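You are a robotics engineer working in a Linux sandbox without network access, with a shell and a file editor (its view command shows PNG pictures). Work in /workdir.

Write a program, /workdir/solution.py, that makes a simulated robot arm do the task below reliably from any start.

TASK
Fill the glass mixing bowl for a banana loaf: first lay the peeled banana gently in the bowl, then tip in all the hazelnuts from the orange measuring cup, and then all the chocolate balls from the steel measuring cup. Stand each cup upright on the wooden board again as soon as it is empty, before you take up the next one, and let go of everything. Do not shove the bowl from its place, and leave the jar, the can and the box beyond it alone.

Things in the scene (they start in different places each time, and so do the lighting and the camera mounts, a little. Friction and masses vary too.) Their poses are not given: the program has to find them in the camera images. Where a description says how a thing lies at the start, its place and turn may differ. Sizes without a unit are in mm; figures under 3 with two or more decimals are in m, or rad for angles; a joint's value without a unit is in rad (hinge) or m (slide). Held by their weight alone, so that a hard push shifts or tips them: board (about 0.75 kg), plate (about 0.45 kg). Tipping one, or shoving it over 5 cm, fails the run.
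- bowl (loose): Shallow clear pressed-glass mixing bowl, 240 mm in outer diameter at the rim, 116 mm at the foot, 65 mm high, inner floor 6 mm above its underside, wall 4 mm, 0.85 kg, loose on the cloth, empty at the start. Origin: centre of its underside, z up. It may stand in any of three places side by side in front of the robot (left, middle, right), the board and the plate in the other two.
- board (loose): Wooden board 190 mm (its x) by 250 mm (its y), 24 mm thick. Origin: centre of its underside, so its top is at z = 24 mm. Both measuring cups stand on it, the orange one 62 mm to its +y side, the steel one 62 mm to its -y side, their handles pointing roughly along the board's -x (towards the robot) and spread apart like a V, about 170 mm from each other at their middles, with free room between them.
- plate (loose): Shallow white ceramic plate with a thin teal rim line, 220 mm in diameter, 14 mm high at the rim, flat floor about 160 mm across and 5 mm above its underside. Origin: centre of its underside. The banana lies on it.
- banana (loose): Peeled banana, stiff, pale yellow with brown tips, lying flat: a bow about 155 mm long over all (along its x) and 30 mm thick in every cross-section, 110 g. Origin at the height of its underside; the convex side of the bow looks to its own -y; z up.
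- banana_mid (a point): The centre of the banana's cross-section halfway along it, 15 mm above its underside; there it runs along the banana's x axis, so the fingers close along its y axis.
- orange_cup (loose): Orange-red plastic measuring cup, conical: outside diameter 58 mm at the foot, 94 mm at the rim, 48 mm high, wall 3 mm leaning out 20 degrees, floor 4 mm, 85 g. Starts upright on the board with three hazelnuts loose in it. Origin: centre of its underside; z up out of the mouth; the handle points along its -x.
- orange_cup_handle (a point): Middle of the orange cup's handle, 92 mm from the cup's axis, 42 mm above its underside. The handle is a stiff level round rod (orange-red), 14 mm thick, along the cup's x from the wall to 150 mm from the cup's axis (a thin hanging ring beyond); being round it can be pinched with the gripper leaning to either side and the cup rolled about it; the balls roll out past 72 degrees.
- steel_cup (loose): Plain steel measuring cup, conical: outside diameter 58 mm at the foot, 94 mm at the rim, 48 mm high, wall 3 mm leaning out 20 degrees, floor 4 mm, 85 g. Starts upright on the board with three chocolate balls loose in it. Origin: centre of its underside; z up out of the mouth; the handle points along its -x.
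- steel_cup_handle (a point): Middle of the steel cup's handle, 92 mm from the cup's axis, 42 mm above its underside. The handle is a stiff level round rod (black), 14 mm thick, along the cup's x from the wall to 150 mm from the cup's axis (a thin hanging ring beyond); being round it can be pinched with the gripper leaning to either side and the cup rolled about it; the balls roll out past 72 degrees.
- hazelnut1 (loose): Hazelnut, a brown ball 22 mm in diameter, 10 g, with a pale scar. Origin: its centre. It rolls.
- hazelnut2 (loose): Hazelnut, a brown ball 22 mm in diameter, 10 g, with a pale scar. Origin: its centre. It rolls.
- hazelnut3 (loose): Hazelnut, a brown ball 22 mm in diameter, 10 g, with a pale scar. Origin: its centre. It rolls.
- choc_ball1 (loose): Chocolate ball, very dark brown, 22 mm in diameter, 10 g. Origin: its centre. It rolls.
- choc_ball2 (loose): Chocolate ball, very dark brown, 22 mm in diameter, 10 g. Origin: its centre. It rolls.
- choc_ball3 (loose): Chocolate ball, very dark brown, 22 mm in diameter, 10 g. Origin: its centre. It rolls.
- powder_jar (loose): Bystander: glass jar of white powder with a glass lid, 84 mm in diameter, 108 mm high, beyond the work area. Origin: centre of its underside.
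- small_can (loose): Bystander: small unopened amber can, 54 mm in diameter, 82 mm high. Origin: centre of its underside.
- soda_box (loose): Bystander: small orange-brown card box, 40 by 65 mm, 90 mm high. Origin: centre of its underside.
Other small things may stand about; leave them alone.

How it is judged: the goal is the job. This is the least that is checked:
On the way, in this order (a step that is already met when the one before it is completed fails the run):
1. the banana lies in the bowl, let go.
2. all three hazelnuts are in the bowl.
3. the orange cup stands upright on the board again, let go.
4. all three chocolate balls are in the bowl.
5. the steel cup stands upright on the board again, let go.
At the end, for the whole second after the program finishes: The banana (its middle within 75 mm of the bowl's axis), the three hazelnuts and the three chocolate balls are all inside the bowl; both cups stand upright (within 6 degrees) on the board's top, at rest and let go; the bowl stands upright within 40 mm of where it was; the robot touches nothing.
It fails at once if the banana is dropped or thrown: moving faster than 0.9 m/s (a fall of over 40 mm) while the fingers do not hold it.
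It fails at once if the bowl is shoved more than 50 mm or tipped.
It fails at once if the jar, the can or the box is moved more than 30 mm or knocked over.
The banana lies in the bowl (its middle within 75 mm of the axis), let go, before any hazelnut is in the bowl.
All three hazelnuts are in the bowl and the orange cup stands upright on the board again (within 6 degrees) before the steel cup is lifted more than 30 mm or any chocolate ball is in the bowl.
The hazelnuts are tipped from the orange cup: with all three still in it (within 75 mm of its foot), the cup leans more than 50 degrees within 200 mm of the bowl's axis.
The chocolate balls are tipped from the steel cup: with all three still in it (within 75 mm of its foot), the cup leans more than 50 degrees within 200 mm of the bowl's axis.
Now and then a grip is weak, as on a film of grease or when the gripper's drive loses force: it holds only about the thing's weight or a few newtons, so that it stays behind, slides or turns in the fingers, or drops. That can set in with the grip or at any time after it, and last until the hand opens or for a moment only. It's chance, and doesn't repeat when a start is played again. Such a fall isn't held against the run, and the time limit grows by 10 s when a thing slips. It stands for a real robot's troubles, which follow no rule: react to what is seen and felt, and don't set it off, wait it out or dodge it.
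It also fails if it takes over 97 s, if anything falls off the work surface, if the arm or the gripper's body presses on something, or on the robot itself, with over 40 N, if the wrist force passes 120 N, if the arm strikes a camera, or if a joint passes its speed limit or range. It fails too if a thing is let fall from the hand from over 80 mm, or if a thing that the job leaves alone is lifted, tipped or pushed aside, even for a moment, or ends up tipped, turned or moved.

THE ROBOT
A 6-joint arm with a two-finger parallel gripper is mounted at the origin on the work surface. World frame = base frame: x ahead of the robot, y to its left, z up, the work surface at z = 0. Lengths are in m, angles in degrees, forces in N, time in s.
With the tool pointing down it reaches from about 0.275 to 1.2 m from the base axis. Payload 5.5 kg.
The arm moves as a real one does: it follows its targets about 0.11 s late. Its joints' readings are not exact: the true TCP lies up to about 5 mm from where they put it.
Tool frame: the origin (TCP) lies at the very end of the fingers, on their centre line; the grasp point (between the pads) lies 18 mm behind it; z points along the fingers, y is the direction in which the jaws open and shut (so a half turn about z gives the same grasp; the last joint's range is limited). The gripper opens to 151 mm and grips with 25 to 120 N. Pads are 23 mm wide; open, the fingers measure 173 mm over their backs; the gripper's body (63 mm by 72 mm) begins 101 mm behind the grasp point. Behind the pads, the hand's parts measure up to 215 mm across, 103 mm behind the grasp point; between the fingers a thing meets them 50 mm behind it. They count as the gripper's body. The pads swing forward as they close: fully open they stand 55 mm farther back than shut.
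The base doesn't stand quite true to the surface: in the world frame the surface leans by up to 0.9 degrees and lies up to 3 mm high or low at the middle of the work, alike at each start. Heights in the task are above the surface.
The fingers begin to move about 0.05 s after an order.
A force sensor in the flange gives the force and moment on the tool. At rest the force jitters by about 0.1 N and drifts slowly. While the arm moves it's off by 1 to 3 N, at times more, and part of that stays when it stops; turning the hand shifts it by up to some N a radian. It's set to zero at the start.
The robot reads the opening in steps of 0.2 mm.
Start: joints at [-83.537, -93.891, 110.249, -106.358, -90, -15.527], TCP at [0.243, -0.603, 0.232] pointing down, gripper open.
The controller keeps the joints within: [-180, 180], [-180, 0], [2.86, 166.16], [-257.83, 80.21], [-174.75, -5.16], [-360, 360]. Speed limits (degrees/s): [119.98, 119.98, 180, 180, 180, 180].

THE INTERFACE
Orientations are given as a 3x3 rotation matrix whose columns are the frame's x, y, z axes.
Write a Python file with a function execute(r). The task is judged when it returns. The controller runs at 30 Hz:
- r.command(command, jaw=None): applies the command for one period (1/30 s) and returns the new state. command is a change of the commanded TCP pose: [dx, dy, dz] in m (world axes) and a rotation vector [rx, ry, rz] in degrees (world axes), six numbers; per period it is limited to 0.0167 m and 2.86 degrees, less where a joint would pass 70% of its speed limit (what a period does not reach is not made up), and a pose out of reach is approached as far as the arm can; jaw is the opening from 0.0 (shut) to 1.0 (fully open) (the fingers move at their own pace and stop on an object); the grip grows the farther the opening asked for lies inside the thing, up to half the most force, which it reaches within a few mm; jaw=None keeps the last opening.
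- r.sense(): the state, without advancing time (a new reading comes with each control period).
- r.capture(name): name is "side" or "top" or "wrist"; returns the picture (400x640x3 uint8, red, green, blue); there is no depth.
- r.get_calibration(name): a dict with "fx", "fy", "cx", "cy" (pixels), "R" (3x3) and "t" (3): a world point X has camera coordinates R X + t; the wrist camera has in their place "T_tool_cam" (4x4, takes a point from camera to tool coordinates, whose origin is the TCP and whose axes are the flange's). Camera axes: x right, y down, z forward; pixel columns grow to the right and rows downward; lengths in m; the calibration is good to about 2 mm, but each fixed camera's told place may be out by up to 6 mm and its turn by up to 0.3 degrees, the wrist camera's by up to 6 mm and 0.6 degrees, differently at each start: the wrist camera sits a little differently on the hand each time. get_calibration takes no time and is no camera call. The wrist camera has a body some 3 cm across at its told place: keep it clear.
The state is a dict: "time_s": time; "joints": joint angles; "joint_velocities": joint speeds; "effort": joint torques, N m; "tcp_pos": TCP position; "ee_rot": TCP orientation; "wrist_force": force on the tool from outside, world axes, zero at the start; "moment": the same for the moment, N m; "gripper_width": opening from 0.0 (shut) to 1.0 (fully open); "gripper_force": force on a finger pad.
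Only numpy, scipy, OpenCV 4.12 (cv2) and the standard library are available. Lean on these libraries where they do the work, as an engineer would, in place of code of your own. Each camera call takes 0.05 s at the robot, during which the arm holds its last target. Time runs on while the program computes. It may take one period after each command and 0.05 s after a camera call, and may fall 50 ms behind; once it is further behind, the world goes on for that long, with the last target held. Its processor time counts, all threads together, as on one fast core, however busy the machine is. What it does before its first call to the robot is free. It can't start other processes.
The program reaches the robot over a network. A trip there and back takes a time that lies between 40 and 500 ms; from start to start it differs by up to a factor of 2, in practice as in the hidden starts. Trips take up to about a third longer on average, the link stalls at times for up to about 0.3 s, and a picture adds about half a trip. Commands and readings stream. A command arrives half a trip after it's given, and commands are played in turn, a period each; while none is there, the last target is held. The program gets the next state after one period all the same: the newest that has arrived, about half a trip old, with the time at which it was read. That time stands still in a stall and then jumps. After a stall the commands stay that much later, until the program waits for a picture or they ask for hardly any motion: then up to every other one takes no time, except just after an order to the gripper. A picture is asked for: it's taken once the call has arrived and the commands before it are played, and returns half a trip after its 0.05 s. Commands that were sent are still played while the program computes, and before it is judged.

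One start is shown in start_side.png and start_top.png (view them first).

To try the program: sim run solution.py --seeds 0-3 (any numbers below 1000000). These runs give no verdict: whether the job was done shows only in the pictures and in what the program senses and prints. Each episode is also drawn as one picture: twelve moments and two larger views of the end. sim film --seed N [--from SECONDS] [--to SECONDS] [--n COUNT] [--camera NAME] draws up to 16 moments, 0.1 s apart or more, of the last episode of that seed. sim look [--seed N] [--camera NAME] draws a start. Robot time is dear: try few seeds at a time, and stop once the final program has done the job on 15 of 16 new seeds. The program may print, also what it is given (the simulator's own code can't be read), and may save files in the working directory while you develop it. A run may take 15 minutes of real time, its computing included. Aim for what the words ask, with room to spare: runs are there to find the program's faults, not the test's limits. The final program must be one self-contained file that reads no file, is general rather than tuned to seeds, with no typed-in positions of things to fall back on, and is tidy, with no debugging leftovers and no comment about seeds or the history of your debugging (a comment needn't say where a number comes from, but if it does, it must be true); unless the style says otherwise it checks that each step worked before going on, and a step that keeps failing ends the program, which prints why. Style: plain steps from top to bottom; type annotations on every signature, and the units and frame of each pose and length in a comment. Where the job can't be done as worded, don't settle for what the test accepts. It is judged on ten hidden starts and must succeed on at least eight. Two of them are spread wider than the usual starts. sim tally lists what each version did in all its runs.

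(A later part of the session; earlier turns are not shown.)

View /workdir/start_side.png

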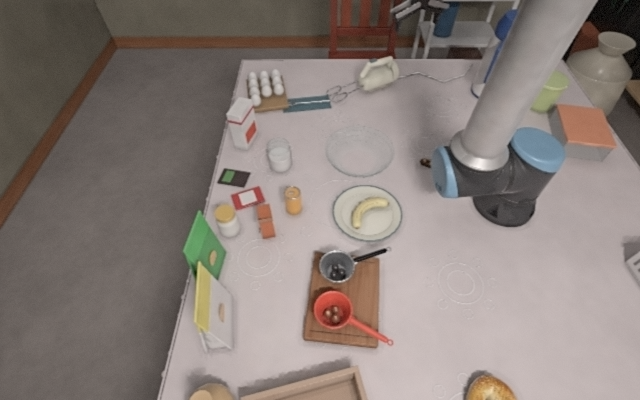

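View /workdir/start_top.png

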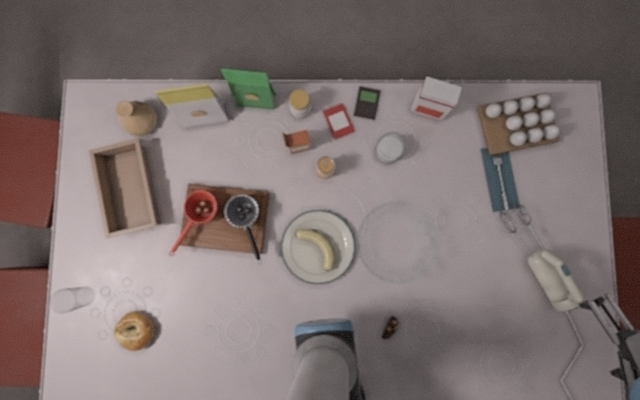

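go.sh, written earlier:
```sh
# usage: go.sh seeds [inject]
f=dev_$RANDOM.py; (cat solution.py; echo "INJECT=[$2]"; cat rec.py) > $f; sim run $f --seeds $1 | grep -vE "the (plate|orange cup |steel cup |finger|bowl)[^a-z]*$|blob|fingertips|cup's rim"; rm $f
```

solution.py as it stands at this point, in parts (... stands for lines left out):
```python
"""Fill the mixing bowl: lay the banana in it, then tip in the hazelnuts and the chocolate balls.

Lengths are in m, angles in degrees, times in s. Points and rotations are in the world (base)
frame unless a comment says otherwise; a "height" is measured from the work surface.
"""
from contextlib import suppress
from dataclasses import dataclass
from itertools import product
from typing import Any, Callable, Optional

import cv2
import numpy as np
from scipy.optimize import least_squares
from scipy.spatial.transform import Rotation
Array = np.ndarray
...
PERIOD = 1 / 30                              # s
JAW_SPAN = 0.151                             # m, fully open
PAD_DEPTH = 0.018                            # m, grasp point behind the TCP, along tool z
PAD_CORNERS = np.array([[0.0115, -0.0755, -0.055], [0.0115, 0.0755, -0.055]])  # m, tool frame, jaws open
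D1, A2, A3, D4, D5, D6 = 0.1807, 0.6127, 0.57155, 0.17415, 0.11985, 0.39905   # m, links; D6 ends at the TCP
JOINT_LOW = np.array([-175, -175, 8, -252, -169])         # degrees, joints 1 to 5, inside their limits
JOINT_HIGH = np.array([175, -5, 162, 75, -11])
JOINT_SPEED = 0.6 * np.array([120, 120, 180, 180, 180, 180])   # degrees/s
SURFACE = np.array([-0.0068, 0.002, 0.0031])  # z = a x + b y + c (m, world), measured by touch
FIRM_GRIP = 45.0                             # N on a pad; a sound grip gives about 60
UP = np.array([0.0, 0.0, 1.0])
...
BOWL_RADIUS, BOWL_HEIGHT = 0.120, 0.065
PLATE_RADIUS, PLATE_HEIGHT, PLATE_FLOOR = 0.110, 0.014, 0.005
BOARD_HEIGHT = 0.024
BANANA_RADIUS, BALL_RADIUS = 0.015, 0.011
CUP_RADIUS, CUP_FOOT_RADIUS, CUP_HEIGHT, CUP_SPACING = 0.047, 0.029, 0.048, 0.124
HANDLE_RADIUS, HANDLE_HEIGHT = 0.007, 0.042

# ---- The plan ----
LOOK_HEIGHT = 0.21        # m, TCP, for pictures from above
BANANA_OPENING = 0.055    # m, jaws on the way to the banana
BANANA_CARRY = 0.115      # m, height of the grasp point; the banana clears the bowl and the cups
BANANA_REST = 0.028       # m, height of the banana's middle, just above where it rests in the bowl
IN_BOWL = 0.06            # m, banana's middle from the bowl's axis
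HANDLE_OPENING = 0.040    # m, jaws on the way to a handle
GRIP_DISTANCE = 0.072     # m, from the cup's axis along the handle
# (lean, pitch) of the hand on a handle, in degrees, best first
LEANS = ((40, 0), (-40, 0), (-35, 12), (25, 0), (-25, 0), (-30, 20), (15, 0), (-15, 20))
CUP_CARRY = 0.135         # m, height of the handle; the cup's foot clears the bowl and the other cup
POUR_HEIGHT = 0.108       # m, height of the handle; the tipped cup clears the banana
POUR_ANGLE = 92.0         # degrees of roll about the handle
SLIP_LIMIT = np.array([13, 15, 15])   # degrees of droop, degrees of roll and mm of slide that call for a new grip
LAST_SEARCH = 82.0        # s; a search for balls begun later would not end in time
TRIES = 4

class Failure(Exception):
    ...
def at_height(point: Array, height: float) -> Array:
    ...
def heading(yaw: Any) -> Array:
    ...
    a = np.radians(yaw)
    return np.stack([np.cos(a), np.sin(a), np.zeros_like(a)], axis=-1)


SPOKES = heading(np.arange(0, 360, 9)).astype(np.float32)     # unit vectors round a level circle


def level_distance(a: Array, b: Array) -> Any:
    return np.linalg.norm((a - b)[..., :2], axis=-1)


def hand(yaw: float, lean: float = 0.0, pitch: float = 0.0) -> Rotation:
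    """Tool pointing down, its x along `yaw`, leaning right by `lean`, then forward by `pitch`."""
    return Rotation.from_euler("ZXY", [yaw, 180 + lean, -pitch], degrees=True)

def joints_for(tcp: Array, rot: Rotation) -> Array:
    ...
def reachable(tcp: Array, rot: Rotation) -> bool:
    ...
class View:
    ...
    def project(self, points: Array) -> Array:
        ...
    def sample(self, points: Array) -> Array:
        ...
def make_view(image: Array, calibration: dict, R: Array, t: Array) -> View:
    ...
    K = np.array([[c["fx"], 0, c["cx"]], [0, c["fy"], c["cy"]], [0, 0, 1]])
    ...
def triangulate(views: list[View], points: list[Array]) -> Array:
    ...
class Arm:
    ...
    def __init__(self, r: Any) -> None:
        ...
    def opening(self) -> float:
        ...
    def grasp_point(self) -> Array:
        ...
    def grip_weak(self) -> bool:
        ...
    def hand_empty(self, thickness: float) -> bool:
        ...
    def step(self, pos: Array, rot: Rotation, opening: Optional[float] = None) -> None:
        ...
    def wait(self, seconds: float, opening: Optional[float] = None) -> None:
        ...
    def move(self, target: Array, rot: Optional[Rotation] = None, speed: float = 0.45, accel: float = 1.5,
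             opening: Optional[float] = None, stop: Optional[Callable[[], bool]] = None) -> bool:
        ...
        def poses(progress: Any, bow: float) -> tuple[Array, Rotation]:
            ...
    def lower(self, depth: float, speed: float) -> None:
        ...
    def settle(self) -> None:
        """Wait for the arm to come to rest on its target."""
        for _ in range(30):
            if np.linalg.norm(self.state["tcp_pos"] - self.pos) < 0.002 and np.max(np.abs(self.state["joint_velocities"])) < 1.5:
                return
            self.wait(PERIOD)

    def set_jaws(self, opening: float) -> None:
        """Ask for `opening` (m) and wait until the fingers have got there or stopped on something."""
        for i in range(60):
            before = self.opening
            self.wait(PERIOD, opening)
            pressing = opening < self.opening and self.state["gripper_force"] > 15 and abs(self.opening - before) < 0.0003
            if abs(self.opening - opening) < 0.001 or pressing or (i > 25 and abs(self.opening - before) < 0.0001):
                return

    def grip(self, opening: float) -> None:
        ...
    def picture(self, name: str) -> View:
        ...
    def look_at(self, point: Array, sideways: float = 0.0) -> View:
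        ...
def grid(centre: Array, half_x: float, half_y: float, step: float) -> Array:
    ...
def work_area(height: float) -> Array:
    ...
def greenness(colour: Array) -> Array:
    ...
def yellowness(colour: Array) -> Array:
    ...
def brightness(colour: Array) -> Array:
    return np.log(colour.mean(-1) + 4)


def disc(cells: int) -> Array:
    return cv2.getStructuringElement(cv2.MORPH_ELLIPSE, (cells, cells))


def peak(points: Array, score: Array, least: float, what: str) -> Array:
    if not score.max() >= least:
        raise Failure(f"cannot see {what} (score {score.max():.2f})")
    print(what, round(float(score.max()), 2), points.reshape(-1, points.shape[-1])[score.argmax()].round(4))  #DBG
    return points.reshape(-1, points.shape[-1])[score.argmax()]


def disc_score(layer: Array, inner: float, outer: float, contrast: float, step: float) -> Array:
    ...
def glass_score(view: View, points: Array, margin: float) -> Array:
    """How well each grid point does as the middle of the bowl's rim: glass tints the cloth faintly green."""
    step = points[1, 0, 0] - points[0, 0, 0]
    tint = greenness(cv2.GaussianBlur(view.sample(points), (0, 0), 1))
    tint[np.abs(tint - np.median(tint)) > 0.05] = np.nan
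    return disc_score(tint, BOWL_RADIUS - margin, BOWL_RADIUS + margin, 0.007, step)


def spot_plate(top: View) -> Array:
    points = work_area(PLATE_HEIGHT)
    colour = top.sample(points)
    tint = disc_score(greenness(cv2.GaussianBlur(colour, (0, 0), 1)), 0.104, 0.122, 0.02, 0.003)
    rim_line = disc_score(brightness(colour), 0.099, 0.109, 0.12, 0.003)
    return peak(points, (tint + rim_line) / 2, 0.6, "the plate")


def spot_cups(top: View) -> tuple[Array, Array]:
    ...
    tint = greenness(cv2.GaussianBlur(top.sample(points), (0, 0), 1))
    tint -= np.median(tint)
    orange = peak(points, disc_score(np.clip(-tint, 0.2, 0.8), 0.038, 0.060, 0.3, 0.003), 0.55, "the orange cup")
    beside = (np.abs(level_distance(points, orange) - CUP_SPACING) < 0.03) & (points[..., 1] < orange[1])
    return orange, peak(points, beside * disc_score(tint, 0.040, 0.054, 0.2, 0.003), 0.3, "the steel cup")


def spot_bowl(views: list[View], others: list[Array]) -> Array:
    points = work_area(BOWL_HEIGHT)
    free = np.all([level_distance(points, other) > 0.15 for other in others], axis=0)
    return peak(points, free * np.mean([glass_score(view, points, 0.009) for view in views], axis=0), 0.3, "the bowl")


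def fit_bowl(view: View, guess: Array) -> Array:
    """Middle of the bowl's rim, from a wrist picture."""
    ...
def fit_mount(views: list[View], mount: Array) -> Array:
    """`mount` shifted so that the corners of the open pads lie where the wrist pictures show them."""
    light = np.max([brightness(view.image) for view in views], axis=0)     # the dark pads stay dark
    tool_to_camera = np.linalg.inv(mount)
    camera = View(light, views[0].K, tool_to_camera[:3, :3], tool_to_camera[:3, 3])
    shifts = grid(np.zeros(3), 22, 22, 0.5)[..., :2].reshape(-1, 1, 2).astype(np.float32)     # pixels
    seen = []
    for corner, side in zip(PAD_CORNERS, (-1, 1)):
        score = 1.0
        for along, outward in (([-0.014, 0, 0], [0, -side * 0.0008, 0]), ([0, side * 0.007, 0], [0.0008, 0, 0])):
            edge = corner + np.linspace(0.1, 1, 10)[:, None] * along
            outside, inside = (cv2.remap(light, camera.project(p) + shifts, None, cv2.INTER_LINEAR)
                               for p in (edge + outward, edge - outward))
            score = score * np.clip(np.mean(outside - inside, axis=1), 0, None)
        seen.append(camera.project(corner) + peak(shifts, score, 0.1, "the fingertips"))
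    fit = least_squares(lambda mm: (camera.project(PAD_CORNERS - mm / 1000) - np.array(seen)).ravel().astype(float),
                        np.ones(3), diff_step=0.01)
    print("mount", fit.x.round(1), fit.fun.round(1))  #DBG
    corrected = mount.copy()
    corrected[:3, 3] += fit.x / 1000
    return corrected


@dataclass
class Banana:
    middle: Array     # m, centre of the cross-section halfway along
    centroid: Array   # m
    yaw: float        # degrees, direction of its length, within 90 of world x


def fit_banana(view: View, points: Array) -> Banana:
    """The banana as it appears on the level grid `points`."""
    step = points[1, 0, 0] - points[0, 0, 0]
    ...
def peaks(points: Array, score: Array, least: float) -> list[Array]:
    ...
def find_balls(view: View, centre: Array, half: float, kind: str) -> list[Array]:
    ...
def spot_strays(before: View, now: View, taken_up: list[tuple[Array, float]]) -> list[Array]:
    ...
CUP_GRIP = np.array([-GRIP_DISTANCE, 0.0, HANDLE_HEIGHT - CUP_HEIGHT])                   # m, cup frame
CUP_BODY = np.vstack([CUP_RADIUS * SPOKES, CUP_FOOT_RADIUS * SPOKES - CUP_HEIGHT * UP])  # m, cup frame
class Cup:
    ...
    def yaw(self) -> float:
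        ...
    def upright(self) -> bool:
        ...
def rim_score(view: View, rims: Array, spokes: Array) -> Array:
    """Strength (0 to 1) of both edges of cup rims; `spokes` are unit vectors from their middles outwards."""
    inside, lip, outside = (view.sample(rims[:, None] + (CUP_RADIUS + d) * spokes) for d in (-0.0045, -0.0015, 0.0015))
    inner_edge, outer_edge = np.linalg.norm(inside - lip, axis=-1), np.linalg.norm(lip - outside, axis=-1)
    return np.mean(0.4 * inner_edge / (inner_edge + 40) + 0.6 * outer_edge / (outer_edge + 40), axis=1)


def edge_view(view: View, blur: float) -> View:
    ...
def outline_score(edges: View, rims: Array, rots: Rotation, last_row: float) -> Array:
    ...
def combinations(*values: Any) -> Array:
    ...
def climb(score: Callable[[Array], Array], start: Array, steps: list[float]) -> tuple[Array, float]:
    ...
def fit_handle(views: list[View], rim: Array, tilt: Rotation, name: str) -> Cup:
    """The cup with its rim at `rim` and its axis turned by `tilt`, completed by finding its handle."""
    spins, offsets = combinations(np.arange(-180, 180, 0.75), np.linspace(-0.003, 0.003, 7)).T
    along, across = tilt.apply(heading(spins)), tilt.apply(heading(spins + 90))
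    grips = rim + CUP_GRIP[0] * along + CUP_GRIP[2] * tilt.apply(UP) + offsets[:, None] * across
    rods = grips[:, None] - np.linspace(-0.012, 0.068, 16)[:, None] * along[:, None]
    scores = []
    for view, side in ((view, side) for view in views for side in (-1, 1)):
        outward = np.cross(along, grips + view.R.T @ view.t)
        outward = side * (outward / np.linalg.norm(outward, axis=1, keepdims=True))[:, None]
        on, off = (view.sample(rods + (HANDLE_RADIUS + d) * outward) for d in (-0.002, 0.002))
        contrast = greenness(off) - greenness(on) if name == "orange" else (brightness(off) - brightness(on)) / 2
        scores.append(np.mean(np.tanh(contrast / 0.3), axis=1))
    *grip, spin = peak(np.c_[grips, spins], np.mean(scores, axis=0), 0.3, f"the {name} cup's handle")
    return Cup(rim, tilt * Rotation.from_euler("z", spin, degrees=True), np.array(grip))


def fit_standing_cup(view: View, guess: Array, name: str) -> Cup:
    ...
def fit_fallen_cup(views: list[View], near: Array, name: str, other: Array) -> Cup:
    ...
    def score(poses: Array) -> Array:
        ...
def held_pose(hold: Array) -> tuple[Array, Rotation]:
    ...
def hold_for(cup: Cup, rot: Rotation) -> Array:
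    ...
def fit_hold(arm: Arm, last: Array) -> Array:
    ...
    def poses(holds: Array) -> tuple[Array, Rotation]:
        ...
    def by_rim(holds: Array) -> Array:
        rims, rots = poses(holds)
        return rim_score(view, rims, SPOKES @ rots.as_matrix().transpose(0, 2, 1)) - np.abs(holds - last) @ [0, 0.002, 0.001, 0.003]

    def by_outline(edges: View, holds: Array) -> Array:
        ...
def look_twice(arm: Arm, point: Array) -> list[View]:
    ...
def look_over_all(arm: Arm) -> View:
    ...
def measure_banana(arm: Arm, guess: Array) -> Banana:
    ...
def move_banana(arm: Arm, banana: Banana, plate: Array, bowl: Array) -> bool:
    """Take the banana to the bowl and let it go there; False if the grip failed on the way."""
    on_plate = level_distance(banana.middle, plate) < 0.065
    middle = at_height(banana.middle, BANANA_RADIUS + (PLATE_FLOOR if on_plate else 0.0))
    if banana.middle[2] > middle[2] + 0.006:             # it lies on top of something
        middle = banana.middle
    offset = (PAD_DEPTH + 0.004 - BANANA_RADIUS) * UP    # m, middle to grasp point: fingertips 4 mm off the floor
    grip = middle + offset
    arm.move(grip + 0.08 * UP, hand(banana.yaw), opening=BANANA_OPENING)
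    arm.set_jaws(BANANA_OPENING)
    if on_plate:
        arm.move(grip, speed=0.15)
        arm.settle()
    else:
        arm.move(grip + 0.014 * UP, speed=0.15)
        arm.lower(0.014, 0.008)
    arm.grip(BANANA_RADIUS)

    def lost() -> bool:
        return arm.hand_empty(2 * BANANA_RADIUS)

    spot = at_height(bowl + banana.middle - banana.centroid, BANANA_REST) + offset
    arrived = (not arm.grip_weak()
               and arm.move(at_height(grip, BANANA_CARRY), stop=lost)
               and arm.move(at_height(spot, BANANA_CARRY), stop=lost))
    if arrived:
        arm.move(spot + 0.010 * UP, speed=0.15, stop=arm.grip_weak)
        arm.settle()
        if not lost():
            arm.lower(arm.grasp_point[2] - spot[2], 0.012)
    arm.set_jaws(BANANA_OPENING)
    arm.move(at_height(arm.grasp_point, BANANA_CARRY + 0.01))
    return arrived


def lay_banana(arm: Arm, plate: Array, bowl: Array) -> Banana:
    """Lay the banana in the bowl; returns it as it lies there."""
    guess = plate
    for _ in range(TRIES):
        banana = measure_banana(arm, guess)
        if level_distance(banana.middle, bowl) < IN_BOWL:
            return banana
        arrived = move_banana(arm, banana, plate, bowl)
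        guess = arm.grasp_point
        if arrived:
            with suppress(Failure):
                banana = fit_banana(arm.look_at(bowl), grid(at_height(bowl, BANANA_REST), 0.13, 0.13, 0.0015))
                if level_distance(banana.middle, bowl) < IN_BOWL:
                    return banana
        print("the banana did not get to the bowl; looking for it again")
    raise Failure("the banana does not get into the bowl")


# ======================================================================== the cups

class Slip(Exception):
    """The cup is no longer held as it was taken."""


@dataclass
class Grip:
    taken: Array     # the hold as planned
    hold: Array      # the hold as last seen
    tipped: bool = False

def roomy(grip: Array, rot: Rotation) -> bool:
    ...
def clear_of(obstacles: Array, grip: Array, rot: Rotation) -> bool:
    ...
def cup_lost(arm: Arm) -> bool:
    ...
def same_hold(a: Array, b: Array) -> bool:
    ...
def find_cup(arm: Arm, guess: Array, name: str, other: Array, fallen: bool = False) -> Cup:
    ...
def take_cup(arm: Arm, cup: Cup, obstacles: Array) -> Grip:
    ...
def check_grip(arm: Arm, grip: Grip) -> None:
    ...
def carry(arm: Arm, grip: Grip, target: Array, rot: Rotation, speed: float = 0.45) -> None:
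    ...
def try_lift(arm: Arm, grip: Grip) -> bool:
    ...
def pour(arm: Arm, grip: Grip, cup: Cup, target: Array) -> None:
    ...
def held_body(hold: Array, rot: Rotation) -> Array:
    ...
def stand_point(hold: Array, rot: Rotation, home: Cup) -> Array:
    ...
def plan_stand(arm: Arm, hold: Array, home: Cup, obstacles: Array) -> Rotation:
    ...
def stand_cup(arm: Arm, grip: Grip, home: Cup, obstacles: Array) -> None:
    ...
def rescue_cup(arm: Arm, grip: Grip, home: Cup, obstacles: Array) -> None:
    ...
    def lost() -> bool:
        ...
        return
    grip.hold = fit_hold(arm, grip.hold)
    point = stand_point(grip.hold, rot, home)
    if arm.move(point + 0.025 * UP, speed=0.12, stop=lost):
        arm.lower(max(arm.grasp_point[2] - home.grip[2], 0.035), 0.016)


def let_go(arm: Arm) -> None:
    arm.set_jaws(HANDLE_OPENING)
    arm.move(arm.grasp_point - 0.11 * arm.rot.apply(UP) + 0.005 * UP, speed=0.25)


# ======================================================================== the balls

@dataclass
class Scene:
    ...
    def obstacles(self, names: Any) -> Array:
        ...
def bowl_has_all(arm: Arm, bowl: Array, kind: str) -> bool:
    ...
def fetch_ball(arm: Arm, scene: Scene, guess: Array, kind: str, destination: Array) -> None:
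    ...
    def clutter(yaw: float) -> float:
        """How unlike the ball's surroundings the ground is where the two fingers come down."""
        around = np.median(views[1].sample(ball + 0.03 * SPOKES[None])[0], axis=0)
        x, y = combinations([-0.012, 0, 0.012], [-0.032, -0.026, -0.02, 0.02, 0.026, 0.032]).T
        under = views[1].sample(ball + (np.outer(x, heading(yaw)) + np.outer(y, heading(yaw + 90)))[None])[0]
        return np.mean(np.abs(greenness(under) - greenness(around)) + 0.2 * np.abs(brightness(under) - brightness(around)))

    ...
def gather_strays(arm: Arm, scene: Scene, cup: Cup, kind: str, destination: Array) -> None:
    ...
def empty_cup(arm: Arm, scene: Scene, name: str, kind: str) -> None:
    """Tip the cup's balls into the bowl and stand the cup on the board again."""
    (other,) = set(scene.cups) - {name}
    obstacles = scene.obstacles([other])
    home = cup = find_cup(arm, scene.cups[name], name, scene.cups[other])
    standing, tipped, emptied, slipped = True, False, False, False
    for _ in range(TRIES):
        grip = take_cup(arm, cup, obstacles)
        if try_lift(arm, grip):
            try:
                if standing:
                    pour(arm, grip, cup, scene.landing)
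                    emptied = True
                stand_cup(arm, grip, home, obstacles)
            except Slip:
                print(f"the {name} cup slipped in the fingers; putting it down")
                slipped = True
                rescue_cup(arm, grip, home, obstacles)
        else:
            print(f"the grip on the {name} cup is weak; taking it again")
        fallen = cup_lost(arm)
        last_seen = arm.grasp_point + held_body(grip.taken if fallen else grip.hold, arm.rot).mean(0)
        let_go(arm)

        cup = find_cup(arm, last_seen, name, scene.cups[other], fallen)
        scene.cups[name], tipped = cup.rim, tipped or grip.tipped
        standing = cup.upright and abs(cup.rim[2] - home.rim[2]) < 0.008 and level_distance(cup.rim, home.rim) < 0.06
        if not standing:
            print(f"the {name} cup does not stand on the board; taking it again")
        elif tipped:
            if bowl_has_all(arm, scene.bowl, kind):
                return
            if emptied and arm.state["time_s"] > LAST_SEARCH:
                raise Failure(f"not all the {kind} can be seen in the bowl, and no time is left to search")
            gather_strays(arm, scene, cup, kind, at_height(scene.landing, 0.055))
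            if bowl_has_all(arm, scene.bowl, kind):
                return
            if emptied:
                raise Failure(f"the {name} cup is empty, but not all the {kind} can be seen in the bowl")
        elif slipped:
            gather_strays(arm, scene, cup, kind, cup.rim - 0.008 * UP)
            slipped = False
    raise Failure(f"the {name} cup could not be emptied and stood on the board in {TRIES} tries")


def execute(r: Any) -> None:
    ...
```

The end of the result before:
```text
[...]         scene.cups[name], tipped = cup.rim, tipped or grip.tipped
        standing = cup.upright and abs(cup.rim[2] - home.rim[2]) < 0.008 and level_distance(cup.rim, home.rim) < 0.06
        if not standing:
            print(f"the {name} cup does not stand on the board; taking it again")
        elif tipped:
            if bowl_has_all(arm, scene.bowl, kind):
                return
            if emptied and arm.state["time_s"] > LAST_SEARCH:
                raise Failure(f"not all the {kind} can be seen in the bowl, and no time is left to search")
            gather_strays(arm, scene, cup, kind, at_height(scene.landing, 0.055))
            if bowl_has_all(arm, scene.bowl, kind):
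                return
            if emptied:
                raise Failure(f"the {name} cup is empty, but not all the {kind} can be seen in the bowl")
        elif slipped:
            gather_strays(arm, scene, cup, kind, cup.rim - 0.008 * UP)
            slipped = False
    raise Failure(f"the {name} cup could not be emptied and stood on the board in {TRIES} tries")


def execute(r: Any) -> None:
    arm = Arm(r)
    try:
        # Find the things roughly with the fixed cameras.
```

```bash
cd /workdir; python3 - <<'E'
s=open('solution.py').read()
def rep(a,b):
    global s
    assert s.count(a)==1,(s.count(a),a); s=s.replace(a,b)
rep("BANANA_CARRY = 0.115      # m, height of the grasp point; the banana clears the bowl and the cups","BANANA_CARRY = 0.142      # m, height of the grasp point; the banana clears the bowl, the cups and the jar")
rep("CUP_CARRY = 0.135         # m, height of the handle; the cup's foot clears the bowl and the other cup","CUP_CARRY = 0.156         # m, height of the handle; the cup's foot clears the bowl, the other cup and the jar")
rep("arm.move(at_height(arm.grasp_point, BANANA_CARRY + 0.01))","arm.move(at_height(arm.grasp_point, BANANA_CARRY))")
rep('''    middle = at_height(banana.middle, BANANA_RADIUS + (PLATE_FLOOR if on_plate else 0.0))
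    if banana.middle[2] > middle[2] + 0.006:             # it lies on top of something
''','''    middle = at_height(banana.middle, BANANA_RADIUS + (PLATE_FLOOR if on_plate else 0.0))
    if not on_plate and banana.middle[2] > middle[2] + 0.003:       # it lies on top of something
''')
rep("(0, 0), 1)), 0.104, 0.122, 0.02, 0.003)\n    rim_line = disc_score(brightness(colour), 0.099, 0.109, 0.12, 0.003)","(0, 0), 1)),\n                      PLATE_RADIUS - 0.006, PLATE_RADIUS + 0.012, 0.02, 0.003)\n    rim_line = disc_score(brightness(colour), PLATE_RADIUS - 0.011, PLATE_RADIUS - 0.001, 0.12, 0.003)")
rep('''        seen.append(camera.project(corner) + peak(shifts, score, 0.1, "the fingertips"))''','''        seen.append(camera.project(corner) + shifts[score.argmax(), 0])''')
rep('''    corrected = mount.copy()
''','''    if np.linalg.norm(fit.x) > 10 or np.max(np.abs(fit.fun)) > 2.5:      # mm, pixels
        print("the fingertips are not seen clearly; keeping the wrist camera's told place")
        return mount
    corrected = mount.copy()
''')
rep('''        grip = take_cup(arm, cup, obstacles)
        if try''','''        grip, fallen = take_cup(arm, cup, obstacles), False
        if try''')
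rep('''                rescue_cup(arm, grip, home, obstacles)
        else:''','''                rescue_cup(arm, grip, home, obstacles)
                fallen = cup_lost(arm)
        else:''')
rep('''        fallen = cup_lost(arm)
        last_seen = arm.grasp_point + held_body(grip.taken if fallen else grip.hold, arm.rot).mean(0)
''','''        last_seen = arm.grasp_point + held_body(grip.taken if cup_lost(arm) else grip.hold, arm.rot).mean(0)
''')
rep('''            if np.linalg.norm(self.state["tcp_pos"] - self.pos) < 0.002 and np.max(np.abs(self.state["joint_velocities"])) < 1.5:
''','''            still = np.max(np.abs(self.state["joint_velocities"])) < 1.5      # degrees/s
            if still and np.linalg.norm(self.state["tcp_pos"] - self.pos) < 0.002:
''')
rep('''            pressing = opening < self.opening and self.state["gripper_force"] > 15 and abs(self.opening - before) < 0.0003
            if abs(self.opening - opening) < 0.001 or pressing or (i > 25 and abs(self.opening - before) < 0.0001):
''','''            moved = abs(self.opening - before)
            pressing = opening < self.opening and self.state["gripper_force"] > 15 and moved < 0.0003
            if abs(self.opening - opening) < 0.001 or pressing or (i > 25 and moved < 0.0001):
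''')
rep('''        return rim_score(view, rims, SPOKES @ rots.as_matrix().transpose(0, 2, 1)) - np.abs(holds - last) @ [0, 0.002, 0.001, 0.003]''','''        spokes = SPOKES @ rots.as_matrix().transpose(0, 2, 1)
        return rim_score(view, rims, spokes) - np.abs(holds - last) @ [0, 0.002, 0.001, 0.003]''')
rep('''        return np.mean(np.abs(greenness(under) - greenness(around)) + 0.2 * np.abs(brightness(under) - brightness(around)))''','''        tint, light = greenness(under) - greenness(around), brightness(under) - brightness(around)
        return np.mean(np.abs(tint) + 0.2 * np.abs(light))''')
rep('''    inside, lip, outside = (view.sample(rims[:, None] + (CUP_RADIUS + d) * spokes) for d in (-0.0045, -0.0015, 0.0015))''','''    radii = CUP_RADIUS + np.array([-0.0045, -0.0015, 0.0015])
    inside, lip, outside = (view.sample(rims[:, None] + radius * spokes) for radius in radii)''')
rep("for view, side in ((view, side) for view in views for side in (-1, 1)):","for view, side in product(views, (-1, 1)):")
rep('''def spot_plate(top: View) -> Array:
''','''def spot_plate(top: View) -> Array:
    """Rough middle of the plate (m, world)."""
''')
rep('''def spot_bowl(views: list[View], others: list[Array]) -> Array:
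''','''def spot_bowl(views: list[View], others: list[Array]) -> Array:
    """Rough middle of the bowl's rim (m, world), away from the `others`."""
''')
rep('''def peak(points: Array, score: Array, least: float, what: str) -> Array:
''','''def peak(points: Array, score: Array, least: float, what: str) -> Array:
    """The point with the best score, which has to reach `least`."""
''')
rep('''def let_go(arm: Arm) -> None:
''','''def let_go(arm: Arm) -> None:
    """Open the jaws and draw back along the fingers, past the end of a handle that may lie between them."""
''')
rep('''def level_distance(a: Array, b: Array) -> Any:
''','''def level_distance(a: Array, b: Array) -> Any:
    """Distance (m) between world points as seen from above."""
''')
rep("""    middle: Array     # m, centre of the cross-section halfway along
    centroid: Array   # m
""","""    middle: Array     # m, world: centre of the cross-section halfway along
    centroid: Array   # m, world
""")
rep("    tipped: bool = False\n","    tipped: bool = False     # the cup has been rolled over the bowl in this grip\n")
rep('''frame unless a comment says otherwise; a "height" is measured from the work surface.
''','''frame unless a comment says otherwise; a "height" is measured from the work surface. The hand's
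place is that of its grasp point, between the pads. The job itself is `execute`, at the bottom.
''')
open('src.py','w').write(s)
E
grep -v '#DBG' src.py > solution.py; sed -i 's/cat solution.py/cat src.py/' go.sh; python3 mock.py; awk 'length>122{print FILENAME":"NR": "length}' solution.py; grep -n "print(" solution.py; sed -n '/^def fit_mount/,/^def peaks/p' solution.py; time sim run solution.py --seeds 100-107
```

```text
steel take there is no way to reach the handle [ 0.69 -0.05  0.07] 42 [ 0.65 -0.24  0.06]
Counter({'ok': 587, 'take': 1}) Counter({(-0.0, -40.0): 297, (0.0, 40.0): 280, (-12.0, 35.0): 6, (-12.0, -35.0): 3, (-20.0, 30.0): 1}) [0.313 0.313 0.315 0.316 0.316 0.316 0.316 0.317 0.319 0.323]
380:        print("the fingertips are not seen clearly; keeping the wrist camera's told place")
721:        print("the banana did not get to the bowl; looking for it again")
971:        print(f"looking for one of the {kind} on the table")
992:                print(f"the {name} cup slipped in the fingers; putting it down")
997:            print(f"the grip on the {name} cup is weak; taking it again")
1005:            print(f"the {name} cup does not stand on the board; taking it again")
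1043:        print("done: the bowl is filled and both cups stand on the board")
1045:        print(f"stopped: {failure}")
def fit_mount(views: list[View], mount: Array) -> Array:
    """`mount` shifted so that the corners of the open pads lie where the wrist pictures show them."""
    light = np.max([brightness(view.image) for view in views], axis=0)     # the dark pads stay dark
    tool_to_camera = np.linalg.inv(mount)
    camera = View(light, views[0].K, tool_to_camera[:3, :3], tool_to_camera[:3, 3])
    shifts = grid(np.zeros(3), 22, 22, 0.5)[..., :2].reshape(-1, 1, 2).astype(np.float32)     # pixels
    seen = []
    for corner, side in zip(PAD_CORNERS, (-1, 1)):
        score = 1.0
        for along, outward in (([-0.014, 0, 0], [0, -side * 0.0008, 0]), ([0, side * 0.007, 0], [0.0008, 0, 0])):
            edge = corner + np.linspace(0.1, 1, 10)[:, None] * along
            outside, inside = (cv2.remap(light, camera.project(p) + shifts, None, cv2.INTER_LINEAR)
                               for p in (edge + outward, edge - outward))
            score = score * np.clip(np.mean(outside - inside, axis=1), 0, None)
        seen.append(camera.project(corner) + shifts[score.argmax(), 0])
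    fit = least_squares(lambda mm: (camera.project(PAD_CORNERS - mm / 1000) - np.array(seen)).ravel().astype(float),
                        np.ones(3), diff_step=0.01)
    if np.linalg.norm(fit.x) > 10 or np.max(np.abs(fit.fun)) > 2.5:      # mm, pixels
        print("the fingertips are not seen clearly; keeping the wrist camera's told place")
        return mount
    corrected = mount.copy()
    corrected[:3, 3] += fit.x / 1000
    return corrected


@dataclass
class Banana:
    middle: Array     # m, world: centre of the cross-section halfway along
    centroid: Array   # m, world
    yaw: float        # degrees, direction of its length, within 90 of world x


def fit_banana(view: View, points: Array) -> Banana:
    """The banana as it appears on the level grid `points`."""
    step = points[1, 0, 0] - points[0, 0, 0]
    colour = view.sample(points)
    yellow = yellowness(colour) - np.median(yellowness(colour))
    mask = (yellow > 0.11) & (greenness(colour) > -0.6 * yellow - 0.04) & (brightness(colour) > 3.8)
    size = int(0.008 / step) | 1
    mask = cv2.morphologyEx(mask.astype(np.uint8), cv2.MORPH_OPEN, np.ones((size, size), np.uint8))
    count, labels = cv2.connectedComponents(mask)
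    for label in sorted(range(1, count), key=lambda k: -np.count_nonzero(labels == k)):
        cells = points[labels == label]
        centroid = cells.mean(0)
        along = np.linalg.svd(cells - centroid, full_matrices=False)[2][0]
        run = (cells - centroid) @ along
        if 0.0025 < len(cells) * step**2 < 0.008 and 0.11 < np.ptp(run) < 0.2:
            yaw = (np.degrees(np.arctan2(along[1], along[0])) + 90) % 180 - 90
            return Banana(cells[np.abs(run) < 0.012].mean(0), centroid, yaw)
    raise Failure("cannot see the banana")


def peaks(points: Array, score: Array, least: float) -> list[Array]:
seed 100: ran (63.58 s, 0.1 s of it while the program computed)
  peaks (forces smoothed over 0.04 s; joint_speed as a share of its limit): {'wrist_N': 14.18, 'joint_speed': 0.6}
  printed:
    done: the bowl is filled and both cups stand on the board
seed 101: ran (58.48 s, 0.11 s of it while the program computed)
  peaks (forces smoothed over 0.04 s; joint_speed as a share of its limit): {'wrist_N': 15.76, 'joint_speed': 0.6}
  printed:
    done: the bowl is filled and both cups stand on the board
seed 102: ran (59.14 s, 0.09 s of it while the program computed)
  peaks (forces smoothed over 0.04 s; joint_speed as a share of its limit): {'wrist_N': 13.75, 'joint_speed': 0.6}
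  printed:
    done: the bowl is filled and both cups stand on the board
seed 103: ran (57.8 s, 0.09 s of it while the program computed)
  peaks (forces smoothed over 0.04 s; joint_speed as a share of its limit): {'wrist_N': 13.01, 'joint_speed': 0.6}
  printed:
    done: the bowl is filled and both cups stand on the board
seed 104: ran (57.63 s, 0.31 s of it while the program computed)
  peaks (forces smoothed over 0.04 s; joint_speed as a share of its limit): {'wrist_N': 17.45, 'joint_speed': 0.57}
  printed:
    done: the bowl is filled and both cups stand on the board
seed 105: ran (67.29 s, 0.09 s of it while the program computed)
  peaks (forces smoothed over 0.04 s; joint_speed as a share of its limit): {'wrist_N': 15.94, 'joint_speed': 0.6}
  printed:
    the banana did not get to the bowl; looking for it again
    done: the bowl is filled and both cups stand on the board
seed 106: ran (58.0 s, 0.09 s of it while the program computed)
  peaks (forces smoothed over 0.04 s; joint_speed as a share of its limit): {'wrist_N': 18.65, 'joint_speed': 0.6}
  printed:
    done: the bowl is filled and both cups stand on the board
seed 107: ran (55.87 s, 0.08 s of it while the program computed)
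  peaks (forces smoothed over 0.04 s; joint_speed as a share of its limit): {'wrist_N': 12.99, 'joint_speed': 0.6}
  printed:
    done: the bowl is filled and both cups stand on the board
seed 100 drawn, picture: /workdir/pics/film_54_100.png
seed 101 drawn, picture: /workdir/pics/film_54_101.png
seed 102 drawn, picture: /workdir/pics/film_54_102.png
seed 103 drawn, picture: /workdir/pics/film_54_103.png
seed 104 drawn, picture: /workdir/pics/film_54_104.png
seed 105 drawn, picture: /workdir/pics/film_54_105.png
seed 106 drawn, picture: /workdir/pics/film_54_106.png
seed 107 drawn, picture: /workdir/pics/film_54_107.png
8 run

real	2m4.253s
user	0m0.017s
sys	0m0.004s
```

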